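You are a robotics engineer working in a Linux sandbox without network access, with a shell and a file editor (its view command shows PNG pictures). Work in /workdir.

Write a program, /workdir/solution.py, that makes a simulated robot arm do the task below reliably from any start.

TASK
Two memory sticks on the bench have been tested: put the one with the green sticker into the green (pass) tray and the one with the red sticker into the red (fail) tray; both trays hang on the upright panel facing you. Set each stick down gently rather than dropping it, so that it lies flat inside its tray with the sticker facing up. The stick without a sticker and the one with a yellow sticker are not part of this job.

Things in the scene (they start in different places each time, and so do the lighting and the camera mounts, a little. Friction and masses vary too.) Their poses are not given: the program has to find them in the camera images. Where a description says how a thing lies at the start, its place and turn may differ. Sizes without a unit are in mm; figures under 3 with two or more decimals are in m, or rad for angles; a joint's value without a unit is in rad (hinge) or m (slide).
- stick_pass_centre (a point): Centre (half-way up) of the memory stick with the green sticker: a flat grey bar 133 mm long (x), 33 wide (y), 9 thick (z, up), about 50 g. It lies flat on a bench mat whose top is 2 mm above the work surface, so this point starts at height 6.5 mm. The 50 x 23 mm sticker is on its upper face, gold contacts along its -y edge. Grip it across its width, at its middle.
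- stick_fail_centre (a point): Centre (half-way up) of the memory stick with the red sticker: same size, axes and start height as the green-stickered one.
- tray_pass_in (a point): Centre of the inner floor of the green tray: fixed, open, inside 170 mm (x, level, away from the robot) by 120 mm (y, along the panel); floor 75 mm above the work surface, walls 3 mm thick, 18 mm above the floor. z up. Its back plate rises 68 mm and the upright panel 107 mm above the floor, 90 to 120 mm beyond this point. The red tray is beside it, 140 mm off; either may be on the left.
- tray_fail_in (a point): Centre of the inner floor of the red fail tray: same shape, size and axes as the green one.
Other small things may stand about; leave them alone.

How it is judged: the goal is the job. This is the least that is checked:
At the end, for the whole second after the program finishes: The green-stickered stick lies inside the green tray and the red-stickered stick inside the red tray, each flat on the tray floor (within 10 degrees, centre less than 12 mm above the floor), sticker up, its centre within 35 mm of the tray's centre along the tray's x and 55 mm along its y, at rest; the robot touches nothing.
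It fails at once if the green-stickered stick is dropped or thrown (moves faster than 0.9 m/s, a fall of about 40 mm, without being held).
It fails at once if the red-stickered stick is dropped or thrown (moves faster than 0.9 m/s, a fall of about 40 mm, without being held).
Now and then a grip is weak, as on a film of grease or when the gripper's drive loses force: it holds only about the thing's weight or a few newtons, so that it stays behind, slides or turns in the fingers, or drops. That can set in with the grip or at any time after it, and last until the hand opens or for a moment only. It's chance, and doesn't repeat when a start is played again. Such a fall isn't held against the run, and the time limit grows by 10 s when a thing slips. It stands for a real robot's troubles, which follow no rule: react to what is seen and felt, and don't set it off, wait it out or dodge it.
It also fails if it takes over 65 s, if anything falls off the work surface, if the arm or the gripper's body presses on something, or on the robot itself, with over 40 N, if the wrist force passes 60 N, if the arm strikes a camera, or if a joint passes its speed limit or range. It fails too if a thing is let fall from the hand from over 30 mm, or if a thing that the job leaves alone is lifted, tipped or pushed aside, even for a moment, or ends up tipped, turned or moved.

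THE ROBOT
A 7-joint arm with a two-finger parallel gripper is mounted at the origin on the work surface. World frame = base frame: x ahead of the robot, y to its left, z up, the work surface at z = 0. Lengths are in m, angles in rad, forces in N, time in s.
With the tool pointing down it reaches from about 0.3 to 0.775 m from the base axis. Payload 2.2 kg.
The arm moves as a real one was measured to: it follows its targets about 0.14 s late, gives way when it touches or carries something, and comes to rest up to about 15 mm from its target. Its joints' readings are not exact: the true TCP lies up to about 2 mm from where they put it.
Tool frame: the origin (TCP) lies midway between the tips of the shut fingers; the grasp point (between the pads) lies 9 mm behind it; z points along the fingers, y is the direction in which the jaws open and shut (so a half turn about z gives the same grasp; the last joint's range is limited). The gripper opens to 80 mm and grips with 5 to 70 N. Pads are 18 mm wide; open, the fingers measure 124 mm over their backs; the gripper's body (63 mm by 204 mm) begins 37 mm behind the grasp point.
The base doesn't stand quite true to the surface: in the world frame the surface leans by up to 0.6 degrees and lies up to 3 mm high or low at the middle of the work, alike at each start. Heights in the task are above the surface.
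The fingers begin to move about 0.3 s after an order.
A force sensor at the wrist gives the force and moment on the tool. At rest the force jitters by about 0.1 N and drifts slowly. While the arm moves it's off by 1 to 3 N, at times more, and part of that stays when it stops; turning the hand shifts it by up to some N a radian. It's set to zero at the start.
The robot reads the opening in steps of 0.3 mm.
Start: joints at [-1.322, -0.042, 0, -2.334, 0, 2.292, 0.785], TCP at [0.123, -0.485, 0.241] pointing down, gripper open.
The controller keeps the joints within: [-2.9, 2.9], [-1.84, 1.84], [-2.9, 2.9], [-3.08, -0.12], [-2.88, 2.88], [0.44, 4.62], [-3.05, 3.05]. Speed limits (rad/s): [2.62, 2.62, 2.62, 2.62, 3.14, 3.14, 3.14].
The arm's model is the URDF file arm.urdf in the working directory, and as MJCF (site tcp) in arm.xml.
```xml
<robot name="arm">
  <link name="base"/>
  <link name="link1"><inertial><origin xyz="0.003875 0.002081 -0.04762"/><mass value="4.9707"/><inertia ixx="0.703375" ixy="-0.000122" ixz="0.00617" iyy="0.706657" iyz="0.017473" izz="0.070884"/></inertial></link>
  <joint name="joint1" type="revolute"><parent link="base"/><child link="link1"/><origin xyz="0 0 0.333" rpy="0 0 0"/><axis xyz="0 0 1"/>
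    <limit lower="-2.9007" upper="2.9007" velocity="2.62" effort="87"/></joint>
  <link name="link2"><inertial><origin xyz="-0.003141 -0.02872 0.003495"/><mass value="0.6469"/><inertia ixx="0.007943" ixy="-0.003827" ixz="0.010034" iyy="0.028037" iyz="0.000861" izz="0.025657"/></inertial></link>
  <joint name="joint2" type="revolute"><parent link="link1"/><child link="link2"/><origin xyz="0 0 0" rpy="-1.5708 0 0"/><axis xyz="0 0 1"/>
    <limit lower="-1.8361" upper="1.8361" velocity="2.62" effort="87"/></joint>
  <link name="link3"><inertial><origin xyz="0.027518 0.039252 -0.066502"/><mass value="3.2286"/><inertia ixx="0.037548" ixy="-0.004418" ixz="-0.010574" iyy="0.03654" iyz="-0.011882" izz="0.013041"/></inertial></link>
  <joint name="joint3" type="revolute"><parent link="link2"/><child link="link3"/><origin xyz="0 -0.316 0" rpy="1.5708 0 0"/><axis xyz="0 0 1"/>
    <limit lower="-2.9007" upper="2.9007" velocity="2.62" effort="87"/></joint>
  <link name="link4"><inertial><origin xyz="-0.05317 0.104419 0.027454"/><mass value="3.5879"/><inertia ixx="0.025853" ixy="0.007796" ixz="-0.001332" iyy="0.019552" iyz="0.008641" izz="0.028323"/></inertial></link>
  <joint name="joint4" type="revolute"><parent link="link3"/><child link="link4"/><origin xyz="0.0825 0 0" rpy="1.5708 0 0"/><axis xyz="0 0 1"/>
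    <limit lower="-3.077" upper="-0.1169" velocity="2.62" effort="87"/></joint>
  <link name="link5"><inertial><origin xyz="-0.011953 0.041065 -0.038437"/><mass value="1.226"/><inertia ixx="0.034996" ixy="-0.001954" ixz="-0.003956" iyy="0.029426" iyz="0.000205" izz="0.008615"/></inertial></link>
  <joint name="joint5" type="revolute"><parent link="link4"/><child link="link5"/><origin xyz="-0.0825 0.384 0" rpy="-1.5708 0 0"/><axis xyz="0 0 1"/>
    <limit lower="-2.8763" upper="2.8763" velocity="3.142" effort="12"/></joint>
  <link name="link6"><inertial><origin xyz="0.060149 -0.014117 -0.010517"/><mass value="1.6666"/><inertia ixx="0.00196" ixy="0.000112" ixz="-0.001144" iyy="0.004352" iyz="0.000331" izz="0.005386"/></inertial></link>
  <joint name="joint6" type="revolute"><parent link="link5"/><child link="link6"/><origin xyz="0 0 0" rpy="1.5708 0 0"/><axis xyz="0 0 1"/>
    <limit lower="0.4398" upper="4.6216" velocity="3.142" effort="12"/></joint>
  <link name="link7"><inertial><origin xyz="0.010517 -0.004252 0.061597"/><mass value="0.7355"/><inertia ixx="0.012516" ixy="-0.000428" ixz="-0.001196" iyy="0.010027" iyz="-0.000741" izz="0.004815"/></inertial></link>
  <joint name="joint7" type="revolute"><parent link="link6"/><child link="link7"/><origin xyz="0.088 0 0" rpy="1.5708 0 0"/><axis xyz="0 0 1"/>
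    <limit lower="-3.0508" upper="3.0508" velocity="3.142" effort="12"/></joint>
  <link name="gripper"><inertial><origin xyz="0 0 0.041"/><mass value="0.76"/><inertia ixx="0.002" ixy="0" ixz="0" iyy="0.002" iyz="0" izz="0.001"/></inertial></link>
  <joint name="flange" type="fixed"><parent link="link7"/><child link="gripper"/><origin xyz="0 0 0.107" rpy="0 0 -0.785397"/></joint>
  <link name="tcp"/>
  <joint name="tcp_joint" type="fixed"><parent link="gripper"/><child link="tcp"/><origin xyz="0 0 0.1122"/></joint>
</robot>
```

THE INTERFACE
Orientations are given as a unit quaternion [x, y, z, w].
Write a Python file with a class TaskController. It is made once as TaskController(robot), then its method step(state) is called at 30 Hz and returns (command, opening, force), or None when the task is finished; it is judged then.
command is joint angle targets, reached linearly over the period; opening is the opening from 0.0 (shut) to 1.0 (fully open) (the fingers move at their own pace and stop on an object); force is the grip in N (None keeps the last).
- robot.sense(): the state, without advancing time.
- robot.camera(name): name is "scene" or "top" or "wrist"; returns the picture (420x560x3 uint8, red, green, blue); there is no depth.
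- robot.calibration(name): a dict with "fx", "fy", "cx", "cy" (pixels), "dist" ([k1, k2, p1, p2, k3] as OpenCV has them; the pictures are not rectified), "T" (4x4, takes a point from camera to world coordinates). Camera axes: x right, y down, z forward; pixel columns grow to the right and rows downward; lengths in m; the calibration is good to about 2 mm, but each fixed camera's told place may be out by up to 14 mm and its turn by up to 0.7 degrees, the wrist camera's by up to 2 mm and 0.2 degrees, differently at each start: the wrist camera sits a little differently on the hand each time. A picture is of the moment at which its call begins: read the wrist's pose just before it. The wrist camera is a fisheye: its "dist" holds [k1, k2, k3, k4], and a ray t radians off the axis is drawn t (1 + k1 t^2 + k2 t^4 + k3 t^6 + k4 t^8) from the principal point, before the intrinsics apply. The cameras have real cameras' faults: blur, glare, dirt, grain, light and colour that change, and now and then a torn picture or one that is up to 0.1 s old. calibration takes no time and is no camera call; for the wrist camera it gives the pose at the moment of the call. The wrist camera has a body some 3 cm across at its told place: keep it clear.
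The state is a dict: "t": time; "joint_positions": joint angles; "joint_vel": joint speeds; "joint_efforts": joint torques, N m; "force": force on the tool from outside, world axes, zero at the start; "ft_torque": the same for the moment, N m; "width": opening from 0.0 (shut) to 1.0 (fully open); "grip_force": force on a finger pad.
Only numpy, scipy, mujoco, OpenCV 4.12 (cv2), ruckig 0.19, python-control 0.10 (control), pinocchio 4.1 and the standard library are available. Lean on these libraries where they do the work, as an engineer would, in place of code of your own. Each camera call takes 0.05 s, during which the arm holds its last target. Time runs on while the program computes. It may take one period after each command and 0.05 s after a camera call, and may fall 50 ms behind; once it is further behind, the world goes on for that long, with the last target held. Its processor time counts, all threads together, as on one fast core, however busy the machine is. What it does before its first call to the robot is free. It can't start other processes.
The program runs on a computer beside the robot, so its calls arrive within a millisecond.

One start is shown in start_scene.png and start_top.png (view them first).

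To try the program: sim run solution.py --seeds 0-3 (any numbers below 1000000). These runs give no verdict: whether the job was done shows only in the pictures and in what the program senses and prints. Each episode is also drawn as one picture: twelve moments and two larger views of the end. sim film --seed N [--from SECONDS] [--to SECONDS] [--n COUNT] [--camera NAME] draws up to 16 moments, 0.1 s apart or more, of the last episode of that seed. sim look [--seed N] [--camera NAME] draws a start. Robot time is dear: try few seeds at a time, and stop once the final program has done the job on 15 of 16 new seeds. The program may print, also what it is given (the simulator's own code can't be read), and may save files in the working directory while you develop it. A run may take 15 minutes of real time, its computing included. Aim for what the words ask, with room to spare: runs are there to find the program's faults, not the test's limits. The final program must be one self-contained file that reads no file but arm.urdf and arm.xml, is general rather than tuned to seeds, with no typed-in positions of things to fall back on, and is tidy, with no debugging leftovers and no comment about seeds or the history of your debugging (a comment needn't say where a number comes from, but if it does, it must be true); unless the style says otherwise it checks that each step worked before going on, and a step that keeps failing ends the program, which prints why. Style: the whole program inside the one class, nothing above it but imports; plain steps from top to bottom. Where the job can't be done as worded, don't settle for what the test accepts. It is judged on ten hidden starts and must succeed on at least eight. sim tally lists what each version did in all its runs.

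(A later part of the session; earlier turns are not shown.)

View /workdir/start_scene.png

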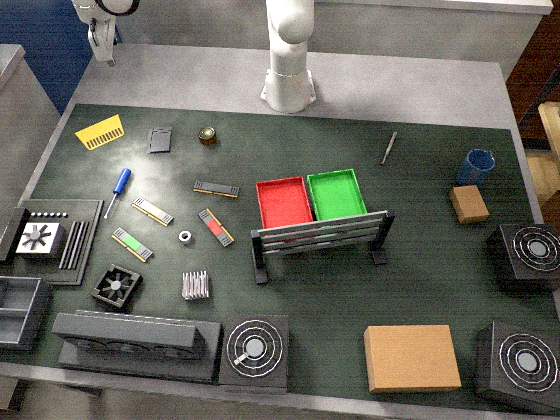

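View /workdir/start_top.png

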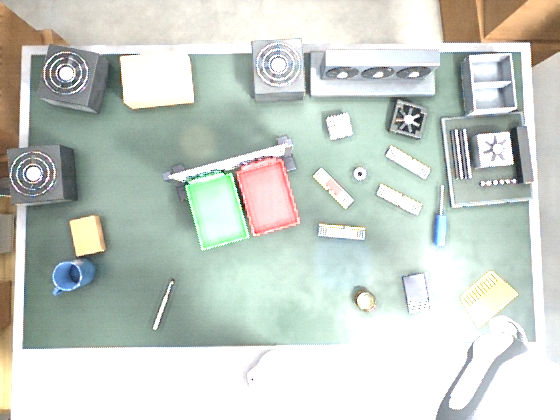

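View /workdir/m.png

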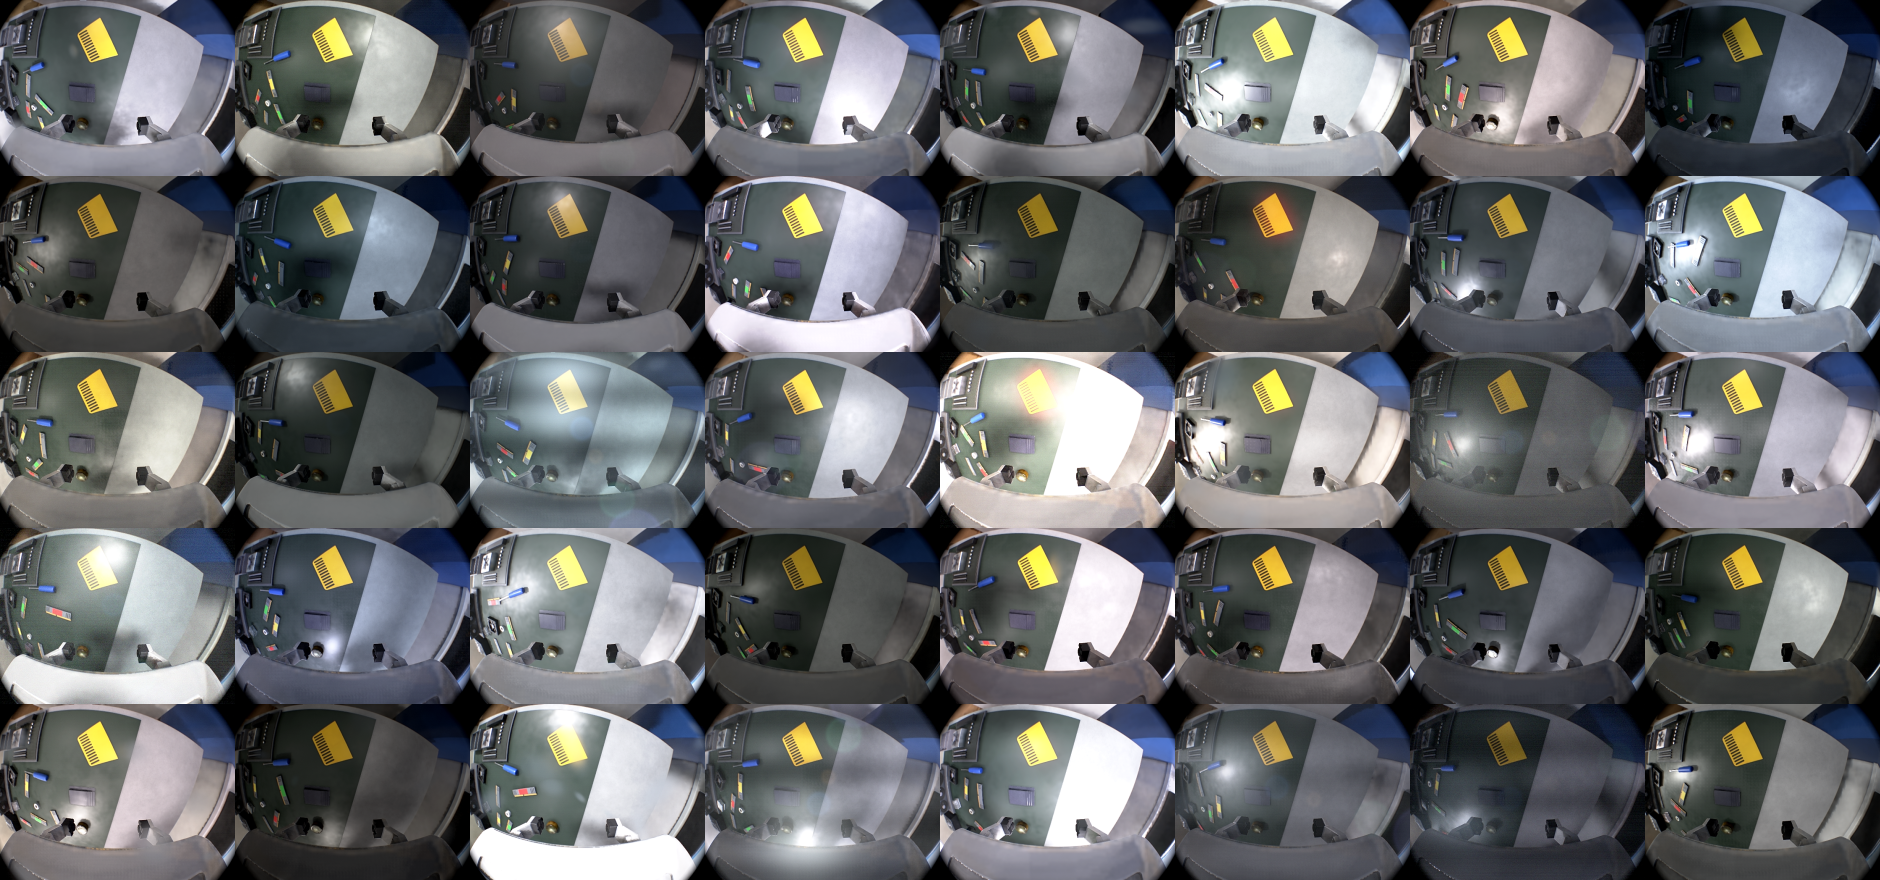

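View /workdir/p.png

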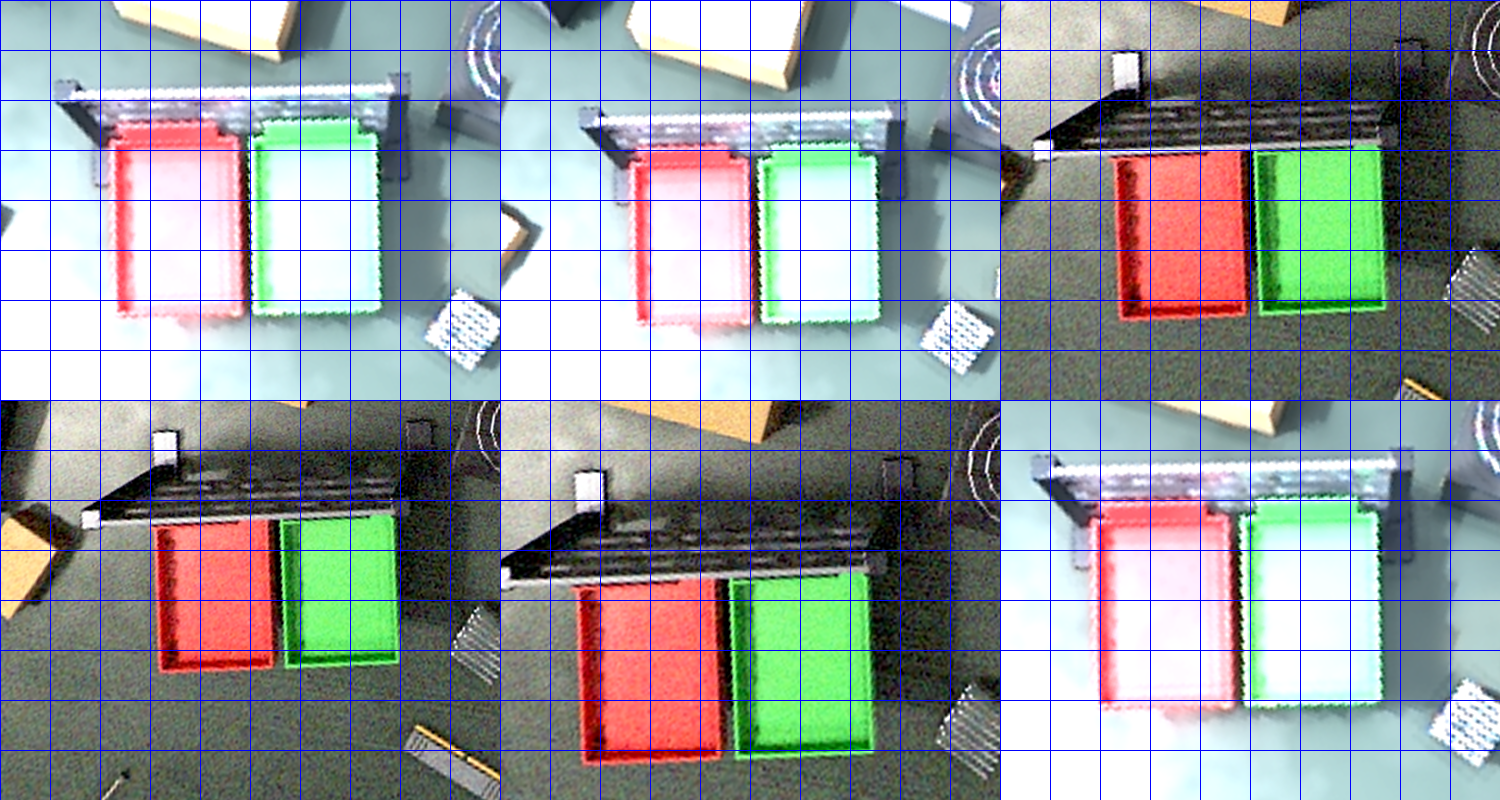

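```bash
cd /workdir; cat > solution.py <<'E'
import cv2
import mujoco
import numpy as np
from scipy import ndimage, optimize
from scipy.spatial.transform import Rotation
from scipy.special import expit


class TaskController:
    """Puts the green- and the red-stickered memory stick into the tray of their colour.

    A pose is (x, y, z, yaw, pitch) of a frame whose z points up when the pitch is zero.
    The hand's frame is at the TCP with x towards the wrist camera and y along the jaws' travel,
    a stick's is in the middle of its upper face, and the rack's (both trays and the panel) is
    on the work surface midway between the trays with x towards the panel.
    The steps are generators: each yield is one command to the robot.
    """

    class Failed(Exception):
        """The job can't go on."""

    class Retry(Exception):
        """This try at a stick didn't work."""

    DT = 1 / 30
    TRIES = 4

    # Things
    THICKNESS = 0.009
    MAT = 0.002
    FLOOR = 0.075
    RIM = 0.093
    TRAY_Y = 0.070
    RACK_BOXES = np.array([  # x from, x to, y from, y to, top
        [-0.088, 0.088, -0.133, 0.133, 0.060],    # what lies below the floors
        [-0.088, -0.085, -0.133, 0.133, RIM],     # front walls
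        [-0.088, 0.088, -0.133, -0.130, RIM],     # side walls
        [-0.088, 0.088, -0.010, 0.010, RIM],
        [-0.088, 0.088, 0.130, 0.133, RIM],
        [0.085, 0.090, -0.133, 0.133, 0.143],     # back plates
        [0.090, 0.120, -0.170, 0.170, 0.185],     # panel and posts
        [0.030, 0.180, -0.172, 0.172, 0.015]])    # feet

    # Hand
    FULL_OPENING = 0.080
    OPENING = 0.048
    GRIP = 40.0
    CAMERA_AHEAD = 0.077
    CAMERA_ABOVE = 0.093
    LAST_FREE_ROW = 325  # below this row the wrist camera sees the hand itself

    # Heights of the TCP
    SURVEY = 0.30
    TRAVEL = 0.215
    CARRY = 0.122

    # Arm
    LAG = 0.14
    FRICTION = np.array([0.011, 0.014, 0.008, 0.008, 0.012, 0.015, 0.017])  # rad of target

    def __init__(self, robot):
        cv2.setNumThreads(1)
        self.robot = robot
        self.model = mujoco.MjModel.from_xml_path("arm.xml")
        self.data = mujoco.MjData(self.model)
        body = self.grid((-0.032, 0.032), (-0.102, 0.102), (0.046, 0.112))
        wrist = self.grid((-0.045, 0.045), (-0.045, 0.045), (0.112, 0.200), step=0.015)
        camera = self.grid((0.060, 0.094), (-0.030, 0.004), (0.076, 0.110))
        fingers = self.grid((-0.010, 0.010), (-1, 1), (0, 0.046), step=(0.01, 0.2, 0.01))
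        fingers[:, 1] *= self.OPENING / 2 + 0.013 + 0.2 * fingers[:, 2]
        self.hand_points = np.vstack([body, wrist, camera, fingers])
        self.stick_points = self.grid((-0.067, 0.067), (-0.017, 0.017), (-self.THICKNESS, 0))
        self.face_points = self.grid((-0.0645, 0.0645), (-0.018, 0.018), (0, 0), step=0.0015)
        self.opening = self.OPENING
        self.holding = False
        self.steps = self.job()

    def step(self, state):
        self.state = state
        try:
            return next(self.steps, None)
        except self.Failed as reason:
            print(f"Stopped at {state['t']:.1f} s: {reason}")
            return None

    # ------------------------------------------------------------------ the job

    def job(self):
        self.start_servo()
        views = [self.view("scene"), self.view("top")]
        yield from self.move([np.array([0.42, -0.10, self.SURVEY, 0.0, 0.0])])
        views.insert(0, (yield from self.wrist_view()))
        yield from self.locate_rack(views)
        for colour in ("green", "red"):
            yield from self.sort_stick(colour, views)
        print(f"Done at {self.state['t']:.1f} s.")

    def locate_rack(self, views):
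        """Find the trays in any view, then measure them with the wrist camera from above."""
        _, rack, self.tray_y = max((self.search_rack(v) for v in views), key=lambda r: r[0])
        for x, y in ((-0.03, 0.0), (-0.09, 0.06), (0.02, -0.06)):
            above = self.transform(rack, [x - self.CAMERA_AHEAD, y, self.TRAVEL + 0.04])
            yield from self.move([np.r_[above, rack[3], 0.0]])
            view = yield from self.wrist_view()
            views.insert(1, view)
            self.rack, share = self.fit_rack(view, rack)
            if share > 0.75:
                return
        raise self.Failed("the trays' edges can't be made out")

    def sort_stick(self, colour, views):
        for _ in range(self.TRIES):
            try:
                stick = yield from self.locate_stick(colour, views)
                if not self.lies_in_tray(stick, colour):
                    hold = yield from self.pick(colour, stick)
                    hold = yield from self.carry(colour, hold)
                    yield from self.place(colour, hold)
                print(f"The {colour} stick lies in its tray at {self.state['t']:.1f} s.")
                return
            except self.Retry as reason:
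                print(f"The {colour} stick, at {self.state['t']:.1f} s: {reason}.")
                yield from self.back_off()
                views = []
        raise self.Failed(f"{self.TRIES} tries at the {colour} stick didn't work")

    def locate_stick(self, colour, views):
        """Find the stick from afar, then measure it from just above the place to grip it."""
        stick = yield from self.search_around(colour, views)
        for ahead, aside, up in ((0, 0, 0.11), (-0.07, 0.04, 0.13), (0.04, -0.06, 0.15)):
            if self.lies_in_tray(stick, colour):
                above = np.r_[stick[:3], self.rack[3] + np.pi, 0.0]
            else:
                above = self.plan_grasp(colour, stick)
            above[:3] = self.transform(above, [ahead, aside, 0]) + [0, 0, up]
            yield from self.travel(above)
            view = yield from self.wrist_view()
            seen, score = self.fit_stick(view, stick, colour)
            if score > 0.7:
                if abs(seen[4]) < np.radians(3):
                    seen[4] = 0.0
                return seen
        raise self.Retry("can't be made out from close by")

    def search_around(self, colour, views):
        """Search the given views, then new ones from here and from around the bench."""
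        for view in views:
            stick = self.search_stick(view, colour, [self.MAT])
            if stick is not None:
                return stick
        for bearing in (None, 0.0, -0.6, 0.6):
            if bearing is not None:
                place = [0.42 * np.cos(bearing), 0.42 * np.sin(bearing), self.SURVEY]
                yield from self.travel(np.r_[place, self.pose[3], 0.0])
            wrist = yield from self.wrist_view()
            for view in (wrist, "scene", "top"):
                view = self.view(view) if isinstance(view, str) else view
                stick = self.search_stick(view, colour, [self.MAT, self.FLOOR])
                if stick is not None:
                    return stick
        raise self.Failed(f"the {colour} sticker is nowhere to be seen")

    def pick(self, colour, stick):
        """Grip the stick, lift it, and return its pose in the hand's frame."""
        grasp = self.plan_grasp(colour, stick)
        if np.abs(grasp - self.pose)[3:].max() > 0.3:
            yield from self.travel(self.raised(grasp, 0.11))
        yield from self.move([self.raised(grasp, 0.05), self.raised(grasp, 0.018)], speed=0.25)
        yield from self.settle(0.0015)
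        yield from self.lower_to_contact(grasp[2] - 0.006)
        if self.pose[2] > grasp[2] + 0.005:
            raise self.Retry("the fingers came down on something")
        self.picked_at = self.pose.copy()
        hold = self.relative(self.hand_pose(), stick)

        yield from self.set_fingers(0.0)
        if not self.grip_is_sound():
            raise self.Retry("the grip didn't take")
        self.holding = True
        self.lift_route = self.plan_lift(hold)
        yield from self.move(self.lift_route, speed=0.3)
        return (yield from self.check_hold(colour, hold))

    def carry(self, colour, hold):
        """Bring the stick in from the front until it hangs level above its tray."""
        yield from self.move(self.plan_carry(colour, hold))
        return (yield from self.check_hold(colour, hold))

    def place(self, colour, hold):
        """Set the stick down on the tray's floor, let go, and see that it lies there."""
        target = self.plan_place(colour, hold)
        yield from self.move([self.raised(target, 0.03), self.raised(target, 0.012)], speed=0.2)
        yield from self.settle(0.002)
        touched = yield from self.lower_to_contact(target[2] - 0.012)
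        if not touched or self.pose[2] > target[2] + 0.010:
            yield from self.put_back()
            raise self.Retry("the tray's floor wasn't felt where it should be")
        expected = self.compose(self.hand_pose(), hold)
        yield from self.release()

        for up in (0.08, 0.14):
            yield from self.move([self.raised(target, up)], speed=0.3)
            view = yield from self.wrist_view()
            stick, score = self.fit_stick(view, expected, colour)
            if score > 0.6 and self.lies_in_tray(stick, colour):
                return
        raise self.Retry("not seen lying flat in its tray")

    def check_hold(self, colour, hold):
        """Measure the stick's pose in the hand; put it back if it has slid or turned much."""
        for _ in range(2):
            view = yield from self.wrist_view()
            view["T"] = np.linalg.inv(self.matrix(view["hand"])) @ view["T"]
            seen, score = self.fit_stick(view, hold, colour)
            moved = np.abs(seen - hold)
            if score > 0.6 and moved[0] < 0.015 and moved[2] < 0.007 and moved[4] < 0.15:
                return seen
        yield from self.put_back()
        raise self.Retry("it moved in the fingers and was put back")

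    def put_back(self):
        """Return the held stick to the free place it was taken from."""
        if np.linalg.norm(self.pose[:2] - self.lift_route[-1][:2]) > 0.01:
            yield from self.travel(self.lift_route[-1])
        route = self.lift_route[-2::-1] + [self.raised(self.picked_at, 0.02)]
        yield from self.move(route, speed=0.15)
        yield from self.lower_to_contact(self.picked_at[2], force=8.0)
        yield from self.release()

    def release(self):
        self.holding = False
        yield from self.set_fingers(self.OPENING)
        if self.state["width"] * self.FULL_OPENING < self.OPENING - 0.005:
            raise self.Failed("the fingers don't open")

    def back_off(self):
        yield from self.release()
        yield from self.move([self.raised(self.pose, max(0.0, self.TRAVEL - self.pose[2]))])

    def grip_is_sound(self):
        return 0.028 < self.state["width"] * self.FULL_OPENING < 0.038

    def lies_in_tray(self, stick, colour):
        x, y, z, _, pitch = self.relative(self.rack, stick)
        return (abs(x) < 0.030 and abs(y - self.tray_y[colour]) < 0.048
                and abs(z - self.FLOOR - self.THICKNESS) < 0.008 and abs(pitch) < np.radians(5))

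    # ------------------------------------------------------------------ planning

    def plan_grasp(self, colour, stick):
        """The most central and upright grasp that clears the rack here and in the tray."""
        yaw_in_tray = self.rack[3] + np.pi
        options = []
        for turn in np.pi * np.arange(-2, 3):
            yaw = stick[3] + turn
            if not self.yaw_is_reachable(np.r_[stick[:3], yaw]):
                continue
            for shift in np.arange(-0.055, 0.056, 0.005):
                for lean in np.radians(np.arange(-35, 36, 5)):
                    cost = abs(shift) / 0.01 + abs(lean) / 0.07 + abs(yaw - yaw_in_tray) / 10
                    options.append((cost, turn, shift, lean))
        options.sort()
        for margin in (0.009, 0.005):
            for _, turn, shift, lean in options:
                depth = self.THICKNESS - 0.009 * abs(np.sin(lean))
                grasp = self.compose(stick, np.array([shift, 0, -depth, turn, lean]))
                camera = self.transform(grasp, [self.CAMERA_AHEAD, 0, self.CAMERA_ABOVE])
                if (camera[2] > 0.065 and self.clearance(grasp) > margin
                        and self.place_options(colour, self.relative(grasp, stick))):
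                    return grasp
        raise self.Failed(f"the {colour} stick lies where the hand would hit the trays")

    def place_options(self, colour, hold):
        """Hand poses that lay the held stick level in its tray, camera off the panel first."""
        options = []
        for turn in (np.pi, 0.0):
            for x in (0.0, -0.005):
                stick = np.array([x, self.tray_y[colour], self.FLOOR + self.THICKNESS,
                                  turn + np.pi * np.round(hold[3] / np.pi), 0.0])
                stick = self.compose(self.rack, stick)
                hand = np.array([0, 0, 0, stick[3] - hold[3], -hold[4] * np.cos(hold[3])])
                hand[:3] = stick[:3] - self.transform(hand, hold[:3])
                if self.yaw_is_reachable(hand) and self.clearance(hand) > 0.007:
                    options.append(hand)
        return options

    def plan_place(self, colour, hold):
        options = self.place_options(colour, hold)
        if not options:
            raise self.Failed(f"the hand can't lay the {colour} stick in its tray")
        return options[0]

    def plan_lift(self, hold):
        """Straight up, or first out from under the trays' edge."""
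        away = self.pose[:3] - self.rack[:3]
        away = np.r_[away[:2] / np.linalg.norm(away[:2]), 0, 0, 0]
        rise = max(0.04, self.CARRY - self.pose[2])
        stick = self.transform(hold, self.stick_points)
        for out in np.arange(0, 0.1, 0.01):
            low = self.raised(self.pose, 0.025) + out * away
            if self.pose[2] > self.FLOOR / 2 or self.clearance(low, stick) > 0.010:
                break
        return [self.raised(self.pose, 0.025), low, self.raised(low, rise - 0.025)]

    def plan_carry(self, colour, hold):
        """A low way round the front of the trays if that is clear, else a high one."""
        end = self.raised(self.plan_place(colour, hold), self.CARRY - self.FLOOR)
        start, stop = self.relative(self.rack, self.pose), self.relative(self.rack, end)
        front = np.r_[stop[0] - 0.15, stop[1:]]
        corner = np.r_[front[0], np.clip(start[1], -0.19, 0.19), stop[2], (start + stop)[3:] / 2]
        retreat = np.r_[min(start[0], -0.05), start[1:]]
        points = np.vstack([self.hand_points, self.transform(hold, self.stick_points)])
        for via in ([corner, front], [retreat, corner, front]):
            route = [self.compose(self.rack, pose) for pose in via] + [end]
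            if self.route_is_clear(route, points):
                return route
        return self.high_route(end)

    def high_route(self, goal):
        height = max(self.TRAVEL, self.pose[2], goal[2])
        return [np.r_[self.pose[:2], height, self.pose[3:]], np.r_[goal[:2], height, goal[3:]], goal]

    def route_is_clear(self, route, points):
        return all(self.clearance(pose, points) > 0.015 for pose in self.trajectory(route, 0.45)[::3])

    def clearance(self, pose, points=None):
        """Least distance between the rack and points carried by the hand (default: its own)."""
        points = self.hand_points if points is None else points
        x, y, z = self.transform(self.relative(self.rack, pose), points).T[:, :, None]
        x0, x1, y0, y1, top = self.RACK_BOXES.T
        gaps = np.maximum(x0 - x, x - x1), np.maximum(y0 - y, y - y1), z - top
        return np.sqrt(sum(np.maximum(gap, 0) ** 2 for gap in gaps).min())

    @staticmethod
    def yaw_is_reachable(pose):
        return abs(np.pi / 4 + np.arctan2(pose[1], pose[0]) - pose[3]) < 2.9

    # ------------------------------------------------------------------ motion

    def start_servo(self):
        self.joints = np.array(self.state["joint_positions"])
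        self.pose = self.hand_pose()
        self.history = [(self.state["t"], self.joints)]
        self.friction = np.zeros(7)
        self.offset = np.zeros(7)

    def servo(self, pose, integrate=True):
        """One command towards the pose, making up for the joints' friction and sag."""
        now = self.state["t"]
        joints = self.inverse_kinematics(pose)
        self.friction = np.clip(self.friction + 4 * (joints - self.joints), -self.FRICTION, self.FRICTION)
        self.history = self.history[-12:] + [(now + self.DT, joints)]
        times, past = zip(*self.history)
        due = np.array([np.interp(now - self.LAG, times, one) for one in np.transpose(past)])
        if integrate:
            error = np.clip(due - self.state["joint_positions"], -0.012, 0.012)
            self.offset = np.clip(self.offset + 3.5 * self.DT * error, -0.05, 0.05)
        self.pose, self.joints = pose.copy(), joints
        low, high = self.model.jnt_range.T
        command = np.clip(joints + self.friction + self.offset, low + 0.03, high - 0.03)
        yield command, self.opening / self.FULL_OPENING, self.GRIP

    def trajectory(self, route, speed):
        """Poses, one a period, along smooth legs that overlap to round off the corners."""
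        legs = np.diff([self.pose] + list(route), axis=0)
        legs = legs[np.abs(legs).max(axis=1) > 1e-4]
        if not len(legs):
            return [self.pose]
        length = np.linalg.norm(legs[:, :3], axis=1)
        angle = np.abs(legs[:, 3:]).max(axis=1)
        spans = np.max([1.5 * length / speed, np.sqrt(length * 3.5), angle / 1.15,
                        np.sqrt(angle * 0.7)], axis=0)
        starts = np.r_[0, np.cumsum(spans[:-1] - 0.45 * np.minimum(spans[:-1], spans[1:]))]
        times = np.arange(self.DT, starts[-1] + spans[-1] + self.DT, self.DT)
        phase = np.clip((times[:, None] - starts) / spans, 0, 1)
        return self.pose + (1 - np.cos(np.pi * phase)) / 2 @ legs

    def move(self, route, speed=0.45):
        """Follow the route; stop on a collision or when a held stick is lost."""
        force = np.array(self.state["force"])
        poses = self.trajectory(route, speed)
        for index, pose in enumerate(poses):
            yield from self.servo(pose)
            if np.linalg.norm(self.state["force"] - force) > 16:
                yield from self.move_back(poses[max(0, index - 12):index])
                raise self.Failed("the hand ran into something")
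            if self.holding and not self.grip_is_sound():
                yield from self.brake(pose - poses[max(0, index - 1)])
                raise self.Retry("it slipped out of the fingers")

    def move_back(self, poses):
        for pose in poses[::-1]:
            yield from self.servo(pose, integrate=False)

    def brake(self, stride):
        for share in np.linspace(0.85, 0, 7):
            yield from self.servo(self.pose + share * stride)

    def travel(self, goal):
        """Move to the goal over the top of the rack."""
        near = np.abs(goal - self.pose).max() < 0.15 and self.route_is_clear([goal], self.hand_points)
        yield from self.move([goal] if near else self.high_route(goal))

    def settle(self, tolerance):
        """Wait until the hand is level with its target sideways and nearly still."""
        for count in range(30):
            yield from self.servo(self.pose)
            error = np.linalg.norm((self.hand_pose() - self.pose)[:2])
            still = np.abs(self.state["joint_vel"]).max() < 0.03
            if count >= 5 and still and error < tolerance * (1 + count / 15):
                return

    def lower_to_contact(self, lowest, force=2.5):
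        """Go down slowly until something pushes back; tell whether it did."""
        readings = [self.state["force"][2]]
        pushes = waited = 0
        while pushes < 2 and waited < 10:
            waited += self.pose[2] <= lowest
            pose = self.raised(self.pose, max(-0.018 * self.DT, lowest - self.pose[2]))
            yield from self.servo(pose, integrate=pushes == 0)
            readings.append(self.state["force"][2])
            pushes = pushes + 1 if readings[-1] - np.median(readings) > force else 0
        self.pose[2] = self.hand_pose()[2]
        return pushes >= 2

    def set_fingers(self, opening):
        """Open or shut, and wait until the fingers have stopped."""
        self.opening = opening
        widths = []
        while len(widths) < 14 or (len(widths) < 60 and np.ptp(widths[-4:]) > 0.005):
            yield from self.servo(self.pose, integrate=False)
            widths.append(self.state["width"])

    # ------------------------------------------------------------------ pictures

    def view(self, name):
        """A calibrated picture: the median of three, against grain and torn frames."""
        hand = self.hand_pose(self.robot.sense()["joint_positions"], full=True)
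        view = dict(self.robot.calibration(name), name=name, hand=hand)
        a, b, c = (self.robot.camera(name) for _ in range(3))
        view["image"] = np.maximum(np.minimum(a, b), np.minimum(np.maximum(a, b), c)).astype(np.float32)
        return view

    def wrist_view(self):
        yield from self.settle(0.01)
        return self.view("wrist")

    @staticmethod
    def project(view, points):
        """Pixel columns and rows of points."""
        local = (points - view["T"][:3, 3]) @ view["T"][:3, :3]
        x, y, z = local[..., 0], local[..., 1], local[..., 2]
        if view["name"] == "wrist":
            radius = np.hypot(x, y) + 1e-9
            angle = np.arctan2(radius, z)
            scale = angle * np.polyval(np.r_[view["dist"][::-1], 1], angle ** 2) / radius
            u, v = x * scale, y * scale
        else:
            k1, k2, p1, p2, k3 = view["dist"]
            x, y = x / z, y / z
            r2 = x * x + y * y
            scale = np.polyval([k3, k2, k1, 1], r2)
            u = x * scale + 2 * p1 * x * y + p2 * (r2 + 2 * x * x)
            v = y * scale + 2 * p2 * x * y + p1 * (r2 + 2 * y * y)
        return u * view["fx"] + view["cx"], v * view["fy"] + view["cy"]

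    def visible(self, view, points):
        u, v = self.project(view, points)
        rows, columns = view["image"].shape[:2]
        last_row = self.LAST_FREE_ROW if view["name"] == "wrist" else rows - 2
        return (u > 1) & (u < columns - 2) & (v > 1) & (v < last_row)

    def sample(self, view, points, image=None):
        """Colours at a list of points."""
        image = view["image"] if image is None else image
        u, v = self.project(view, points)
        return np.stack([ndimage.map_coordinates(image[..., channel], [v, u], order=1, mode="nearest")
                         for channel in range(3)], axis=-1)

    def plan_picture(self, view, height, cell):
        """The view redrawn on a level plane across the arm's reach, and the plane's points."""
        x, y = np.meshgrid(np.arange(0.2, 0.85, cell), np.arange(-0.6, 0.6, cell), indexing="ij")
        points = np.dstack([x, y, np.full_like(x, height)])
        u, v = np.float32(self.project(view, points))
        return cv2.remap(view["image"], u, v, cv2.INTER_LINEAR), points

    @staticmethod
    def tint(rgb, colour):
        """How far the colour's channel stands out; low for yellow, gold and orange."""
        r, g, b = np.moveaxis(rgb, -1, 0)
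        return g - np.maximum(r, b) if colour == "green" else r - np.maximum(g, b) - np.maximum(g - b, 0)

    def search_rack(self, view):
        """Best match for a green and a red tray side by side: score, pose, each tray's y."""
        cell = 0.006
        picture, points = self.plan_picture(view, self.RIM, cell)
        shares = {}
        for colour in ("green", "red"):
            tint = self.tint(picture, colour)
            shares[colour] = np.clip(tint / (0.5 * max(np.percentile(tint, 99), 20)), 0, 1)
        x, y = np.meshgrid(*[np.arange(-32, 33) * cell] * 2, indexing="ij")
        best = (-np.inf,)
        for yaw in np.radians(np.arange(-60, 61, 6)):
            along, across = x * np.cos(yaw) + y * np.sin(yaw), y * np.cos(yaw) - x * np.sin(yaw)
            for side in (self.TRAY_Y, -self.TRAY_Y):
                tray_y = {"green": side, "red": -side}
                matches = []
                for colour, centre in tray_y.items():
                    inside = (abs(along) < 0.088) & (abs(across - centre) < 0.063)
                    around = (abs(along + 0.015) < 0.103) & (abs(across - centre) < 0.093) & ~inside
                    kernel = inside / inside.sum() - around / around.sum()
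                    matches.append(cv2.filter2D(shares[colour], -1, np.float32(kernel)))
                match = np.minimum(*matches)
                at = np.unravel_index(match.argmax(), match.shape)
                if match[at] > best[0]:
                    best = match[at], np.r_[points[at][:2], 0, yaw, 0], tray_y
        return best

    def fit_rack(self, view, rack):
        """Fit the trays' front and outer edges: the pose and the share of edge confirmed."""
        eye = self.relative(self.rack_frame(rack), np.r_[view["T"][:3, 3], 0, 0])[:3]
        edges = []
        for colour, centre in self.tray_y.items():
            side = np.sign(centre)
            for start, end, outward in (([-0.088, centre - 0.055], [-0.088, centre + 0.055], [-1, 0]),
                                        ([-0.080, side * 0.133], [0.070, side * 0.133], [0, side])):
                outer_face_seen = (eye[:2] - start) @ outward > 0
                height = self.FLOOR - 0.003 if outer_face_seen else self.RIM
                edges.append((colour, np.linspace(start + [height], end + [height], 30), np.r_[outward, 0]))

        def contrasts(change, reach):
            pose = rack + np.r_[change[:2], 0, change[2] * 8, 0]
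            rows = []
            for colour, line, outward in edges:
                points = np.vstack([line - reach * outward, line + reach * outward])
                inner, outer = np.split(self.tint(self.sample(view, self.transform(pose, points)), colour), 2)
                rows.append(inner - outer)
            return np.array(rows), pose

        change = np.zeros(3)
        for reaches in ((0.004, 0.010, 0.018, 0.028), (0.002, 0.005), (0.001, 0.002)):
            change = optimize.minimize(
                lambda c: -sum(contrasts(c, reach)[0].sum() for reach in reaches), change,
                method="Nelder-Mead",
                options=dict(initial_simplex=change + reaches[1] * np.eye(4, 3), xatol=3e-4, fatol=np.inf)).x
        steps, pose = contrasts(change, 0.003)
        return pose, np.mean(steps > max(8, 0.25 * np.median(steps)))

    def search_stick(self, view, colour, supports):
        """Pose of the stick with this sticker lying at one of the given heights, or None."""
        cell = 0.003
        guesses = []
        for support in supports:
            picture, points = self.plan_picture(view, support + self.THICKNESS, cell)
            tint = cv2.GaussianBlur(np.maximum(self.tint(picture, colour), 0), None, 0.009 / cell)
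            xx, yy, xy = (cv2.Sobel(tint, -1, *order) for order in ((2, 0), (0, 2), (1, 1)))
            blob = (xx * yy - xy * xy) * (xx + yy < 0) * self.visible(view, points)
            peaks = (blob == ndimage.maximum_filter(blob, 11)) & (blob > 0)
            for centre in points[peaks][np.argsort(-blob[peaks])[:8]]:
                face = self.face_points[::7]
                patterns = np.linalg.qr(self.patterns(face, 0.002))[0]
                for yaw in np.radians(np.arange(-180, 180, 12)):
                    pose = np.r_[centre + 0.004 * np.array([np.sin(yaw), -np.cos(yaw), 0]), yaw, 0]
                    misfit = self.misfit(self.sample(view, self.transform(pose, face)), patterns)
                    guesses.append((misfit @ misfit, pose))
        guesses.sort(key=lambda guess: guess[0])
        fits = [self.fit_stick(view, pose, colour, free=[0, 1, 3]) for _, pose in guesses[:4]]
        stick, score = max(fits, key=lambda fit: fit[1], default=(None, 0))
        return stick if score > 0.55 else None

    def fit_stick(self, view, pose, colour, free=(0, 1, 2, 3, 4)):
        """Fit the stick's markings: the pose and the share of the picture's variance explained."""
        pose, free = pose.copy(), list(free)
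        pixel = np.linalg.norm(pose[:3] - view["T"][:3, 3]) / view["fx"]
        for blur, face, moving in ((0.003, self.face_points[::7], [i for i in free if i in (0, 1, 3)]),
                                   (0.0, self.face_points[::2], free)):
            face = face[self.visible(view, self.transform(pose, face))]
            if len(face) < 60:
                return pose, 0.0
            image = cv2.GaussianBlur(view["image"], None, blur / pixel) if blur else view["image"]
            patterns = self.patterns(face, 0.6 * np.hypot(blur, pixel))
            basis = np.linalg.qr(patterns)[0]
            units = np.diag([0.001, 0.001, 0.001, 0.02, 0.02])[moving]

            def misfit(change):
                return self.misfit(self.sample(view, self.transform(pose + (change - 10) @ units, face), image), basis)

            fit = optimize.least_squares(misfit, np.full(len(moving), 10.0), bounds=(-15, 35),
                                         diff_step=0.02, ftol=1e-3, max_nfev=15)
            pose += (fit.x - 10) @ units
        colours = self.sample(view, self.transform(pose, face))
        sticker = np.linalg.lstsq(patterns, colours, rcond=None)[0][1]
        right_colour = self.tint(sticker, colour) > max(10, 0.4 * np.ptp(sticker))
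        return pose, (1 - 2 * fit.cost) * right_colour

    @staticmethod
    def patterns(points, softness):
        """Columns for the plain face, the sticker, the contacts, the grooves and the surroundings."""
        x, y = points[:, 0], points[:, 1]

        def band(values, low, high):
            return expit((values - low) / softness) - expit((values - high) / softness)

        sticker = band(x, -0.025, 0.025) * band(y, -0.008, 0.0155)
        strip = band(y, -0.0165, -0.010)
        notch = band(x, -0.0075, -0.0035)
        grooves = sum(band(abs(x), at - 0.0013, at + 0.0013) for at in (0.044, 0.051, 0.058))
        return np.stack([np.ones_like(x), sticker, strip * (1 - notch),
                         grooves * band(y, -0.006, 0.0138) + strip * notch + band(y, -0.010, -0.0088),
                         1 - band(y, -0.0165, 0.0165)], axis=1)

    @staticmethod
    def misfit(colours, basis):
        """What the patterns leave unexplained, as a part of the colours' whole spread."""
        colours = colours - colours.mean(axis=0)
        spread = np.linalg.norm(colours)
        rest = colours - basis @ (basis.T @ colours)
        return rest.ravel() / spread if spread > 1 else np.full(rest.size, rest.size ** -0.5)

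    # ------------------------------------------------------------------ geometry

    def hand_matrix(self, joints):
        self.data.qpos[:] = joints
        mujoco.mj_kinematics(self.model, self.data)
        matrix = np.eye(4)
        matrix[:3, :3] = self.data.site_xmat[0].reshape(3, 3) * [1, -1, -1]
        matrix[:3, 3] = self.data.site_xpos[0]
        return matrix

    def hand_pose(self):
        joints = self.state["joint_positions"]
        return self.pose_of(self.hand_matrix(joints), np.pi / 4 + joints[0] - joints[6])

    def inverse_kinematics(self, pose):
        """Joint angles near the last ones, with the third joint left where it is."""
        goal, joints, jacobian = self.matrix(pose), self.joints.copy(), np.zeros((6, 7))
        for _ in range(3):
            now = self.hand_matrix(joints)
            mujoco.mj_comPos(self.model, self.data)
            mujoco.mj_jacSite(self.model, self.data, jacobian[:3], jacobian[3:], 0)
            jacobian[:, 2] = 0
            turn = Rotation.from_matrix(goal[:3, :3] @ now[:3, :3].T).as_rotvec()
            joints += np.linalg.lstsq(jacobian, np.r_[goal[:3, 3] - now[:3, 3], turn], rcond=1e-3)[0]
        if np.abs(joints - self.joints).max() > 2.4 * self.DT:
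            raise self.Failed("a place is out of the arm's reach")
        return joints

    @staticmethod
    def matrix(pose):
        x, y, z, yaw, pitch = pose
        cy, sy, cp, sp = np.cos(yaw), np.sin(yaw), np.cos(pitch), np.sin(pitch)
        return np.array([[cy * cp, -sy, cy * sp, x], [sy * cp, cy, sy * sp, y], [-sp, 0, cp, z], [0, 0, 0, 1]])

    @staticmethod
    def pose_of(matrix, near_yaw):
        yaw = np.arctan2(-matrix[0, 1], matrix[1, 1])
        yaw += 2 * np.pi * np.round((near_yaw - yaw) / (2 * np.pi))
        return np.r_[matrix[:3, 3], yaw, np.arctan2(-matrix[2, 0], matrix[2, 2])]

    def compose(self, frame, pose):
        return self.pose_of(self.matrix(frame) @ self.matrix(pose), frame[3] + pose[3])

    def relative(self, frame, pose):
        return self.pose_of(np.linalg.solve(self.matrix(frame), self.matrix(pose)), pose[3] - frame[3])

    def transform(self, frame, points):
        matrix = self.matrix(frame)
        return np.asarray(points) @ matrix[:3, :3].T + matrix[:3, 3]

    @staticmethod
    def raised(pose, height):
        return pose + [0, 0, height, 0, 0]

    @staticmethod
    def grid(*spans, step=0.011):
        axes = [np.linspace(low, high, int(np.ceil((high - low) / gap - 1e-9)) + 1)
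                for (low, high), gap in zip(spans, np.broadcast_to(step, 3))]
        return np.stack(np.meshgrid(*axes, indexing="ij"), axis=-1).reshape(-1, 3)
E
sed -i 's/hand = self.hand_pose(self.robot.sense()\["joint_positions"\], full=True)/hand = self.hand_matrix(self.robot.sense()["joint_positions"])/; s/np.linalg.inv(self.matrix(view\["hand"\]))/np.linalg.inv(view["hand"])/; s/self.rack_frame(rack)/rack/' solution.py
cat > off.py <<'E'
import pickle,glob,time,numpy as np,cv2,sys
from solution import TaskController as TC
np.set_printoptions(precision=4,suppress=True,linewidth=160)
c=TC(None)
for f in sorted(glob.glob('data/probe*')):
    sh,_=pickle.load(open(f,'rb')); print(f)
    for i in (0,2,6,10,14):
        s=sh[i]; v=dict(s['cal'],name=s['name'],image=s['im'].astype('f4'))
        t=time.time(); sc,r,c.tray_y=c.search_rack(v); t1=time.time(); r2,shr=c.fit_rack(v,r); t2=time.time()
        print(s['name'],s['tag'],'rack',round(sc,2),r,r2,shr,c.tray_y['green'],round(t1-t,2),round(t2-t1,2))
        for col in('green','red'):
            t=time.time(); p=c.search_stick(v,col,[.002]); t1=time.time()
            if p is not None: print('   ',col,p,c.fit_stick(v,p,col),round(t1-t,2),round(time.time()-t1,2))
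            else: print('   ',col,None)
E
OMP_NUM_THREADS=1 python3 off.py
```

```text
data/probe_1799218251731.pkl
scene start rack 0.84 [0.53   0.186  0.     0.4189 0.    ] [0.5325 0.1888 0.     0.4323 0.    ] 0.9833333333333333 0.07 0.82 0.23
    green [ 0.5335 -0.0253  0.011   0.819   0.    ] (array([ 0.5355, -0.0249,  0.0151,  0.8165, -0.0084]), np.float64(0.8734613964479888)) 0.23 0.05
    red [ 0.6512 -0.1521  0.011   0.0116  0.    ] (array([ 0.6524, -0.1512,  0.0142,  0.0137, -0.0052]), np.float64(0.9237176390674702)) 0.27 0.04
top start rack 0.74 [0.518  0.18   0.     0.4189 0.    ] [0.5278 0.1805 0.     0.4233 0.    ] 0.9916666666666667 0.07 0.79 0.32
    green [ 0.5224 -0.0319  0.011   0.8194  0.    ] (array([ 0.5227, -0.0319,  0.0075,  0.8191,  0.0239]), np.float64(0.8666920156543758)) 0.27 0.03
    red [ 0.6393 -0.1599  0.011   0.0137  0.    ] (array([ 0.6388, -0.1597,  0.0129,  0.0072,  0.0503]), np.float64(0.8716429481723778)) 0.31 0.03
wrist 0 rack 0.73 [0.524  0.18   0.     0.4189 0.    ] [0.5224 0.2057 0.     0.4123 0.    ] 0.925 0.07 0.78 0.27
    green [ 0.5266 -0.0269  0.011   0.8083  0.    ] (array([ 0.527 , -0.0196,  0.0005,  0.7842, -0.0544]), np.float64(0.894864717376747)) 0.26 0.06
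    red [ 0.6416 -0.1559  0.011   0.0025  0.    ] (array([ 0.6435, -0.1541,  0.0055, -0.0057, -0.0263]), np.float64(0.8817961240539225)) 0.24 0.03
wrist 1 rack 0.45 [0.494  0.162  0.     0.1047 0.    ] [0.499  0.182  0.     0.1627 0.    ] 0.4 0.07 0.79 0.35
    green [ 0.5263 -0.0279  0.011   0.8105  0.    ] (array([ 0.5269, -0.0225,  0.0035,  0.788 , -0.0479]), np.float64(0.8714017101147318)) 0.18 0.07
    red [ 0.6412 -0.1552  0.011   0.0302  0.    ] (array([ 0.6443, -0.1543,  0.0059,  0.0147, -0.0349]), np.float64(0.8945628988267779)) 0.28 0.03
wrist 2 rack 0.93 [0.524  0.186  0.     0.4189 0.    ] [0.5277 0.1865 0.     0.4176 0.    ] 1.0 0.07 0.78 0.23
    green [ 0.524  -0.0253  0.011   0.7977  0.    ] (array([ 0.5232, -0.0226,  0.0169,  0.811 , -0.0396]), np.float64(0.7369413306651098)) 0.29 0.07
    red [ 0.6385 -0.1521  0.011   0.0027  0.    ] (array([ 0.6377, -0.1504,  0.013 , -0.0209,  0.0312]), np.float64(0.9080786088207068)) 0.24 0.05
data/probe_1799218252806.pkl
scene start rack 0.82 [0.578  0.192  0.     0.4189 0.    ] [0.5823 0.1949 0.     0.4079 0.    ] 1.0 -0.07 0.81 0.24
    green [ 0.5051 -0.2065  0.011   1.0117  0.    ] (array([ 0.5075, -0.2054,  0.0155,  1.0123,  0.004 ]), np.float64(0.9065079265351839)) 0.21 0.04
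    red [ 0.6659 -0.1411  0.011  -1.2716  0.    ] (array([ 0.6662, -0.1409,  0.0119, -1.273 ,  0.0022]), np.float64(0.8819444035174726)) 0.21 0.03
top start rack 0.2 [0.656  0.234  0.     0.4189 0.    ] [0.6308 0.2137 0.     0.3827 0.    ] 0.45 -0.07 0.8 0.41
    green None
    red [ 0.6593 -0.1342  0.011  -1.2813  0.    ] (array([ 0.6619, -0.1366, -0.0024, -1.2739,  0.0407]), np.float64(0.8835206972647465)) 0.24 0.06
wrist 0 rack 0.78 [0.578  0.192  0.     0.4189 0.    ] [0.5923 0.2222 0.     0.3874 0.    ] 0.7666666666666667 -0.07 0.8 0.31
    green [ 0.5053 -0.1999  0.011   1.0035  0.    ] (array([ 0.505 , -0.1996,  0.008 ,  0.9995, -0.0318]), np.float64(0.9261801796488561)) 0.19 0.04
    red [ 0.6642 -0.138   0.011  -1.2816  0.    ] (array([ 0.6673, -0.1364,  0.0048, -1.2462,  0.0656]), np.float64(0.8859213341469658)) 0.24 0.04
wrist 1 rack 0.31 [0.554  0.156  0.     0.6283 0.    ] [0.579  0.2213 0.     0.3703 0.    ] 0.7166666666666667 -0.07 0.79 0.48
    green [ 0.5604  0.2715  0.011  -2.0391  0.    ] (array([ 0.561 ,  0.2519,  0.0215, -2.1242,  0.0602]), np.float64(0.6335768519050482)) 0.23 0.07
    red None
wrist 2 rack 0.67 [0.56   0.192  0.     0.4189 0.    ] [0.5863 0.2006 0.     0.3889 0.    ] 0.9166666666666666 -0.07 0.8 0.3
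    green [ 0.5021 -0.1945  0.011   0.9994  0.    ] (array([ 0.502 , -0.1915,  0.0139,  1.015 , -0.0284]), np.float64(0.9176543292087805)) 0.25 0.05
    red [ 0.6603 -0.1318  0.011  -1.2791  0.    ] (array([ 0.6612, -0.1331,  0.0093, -1.2734,  0.0213]), np.float64(0.9208806096414477)) 0.21 0.05
```

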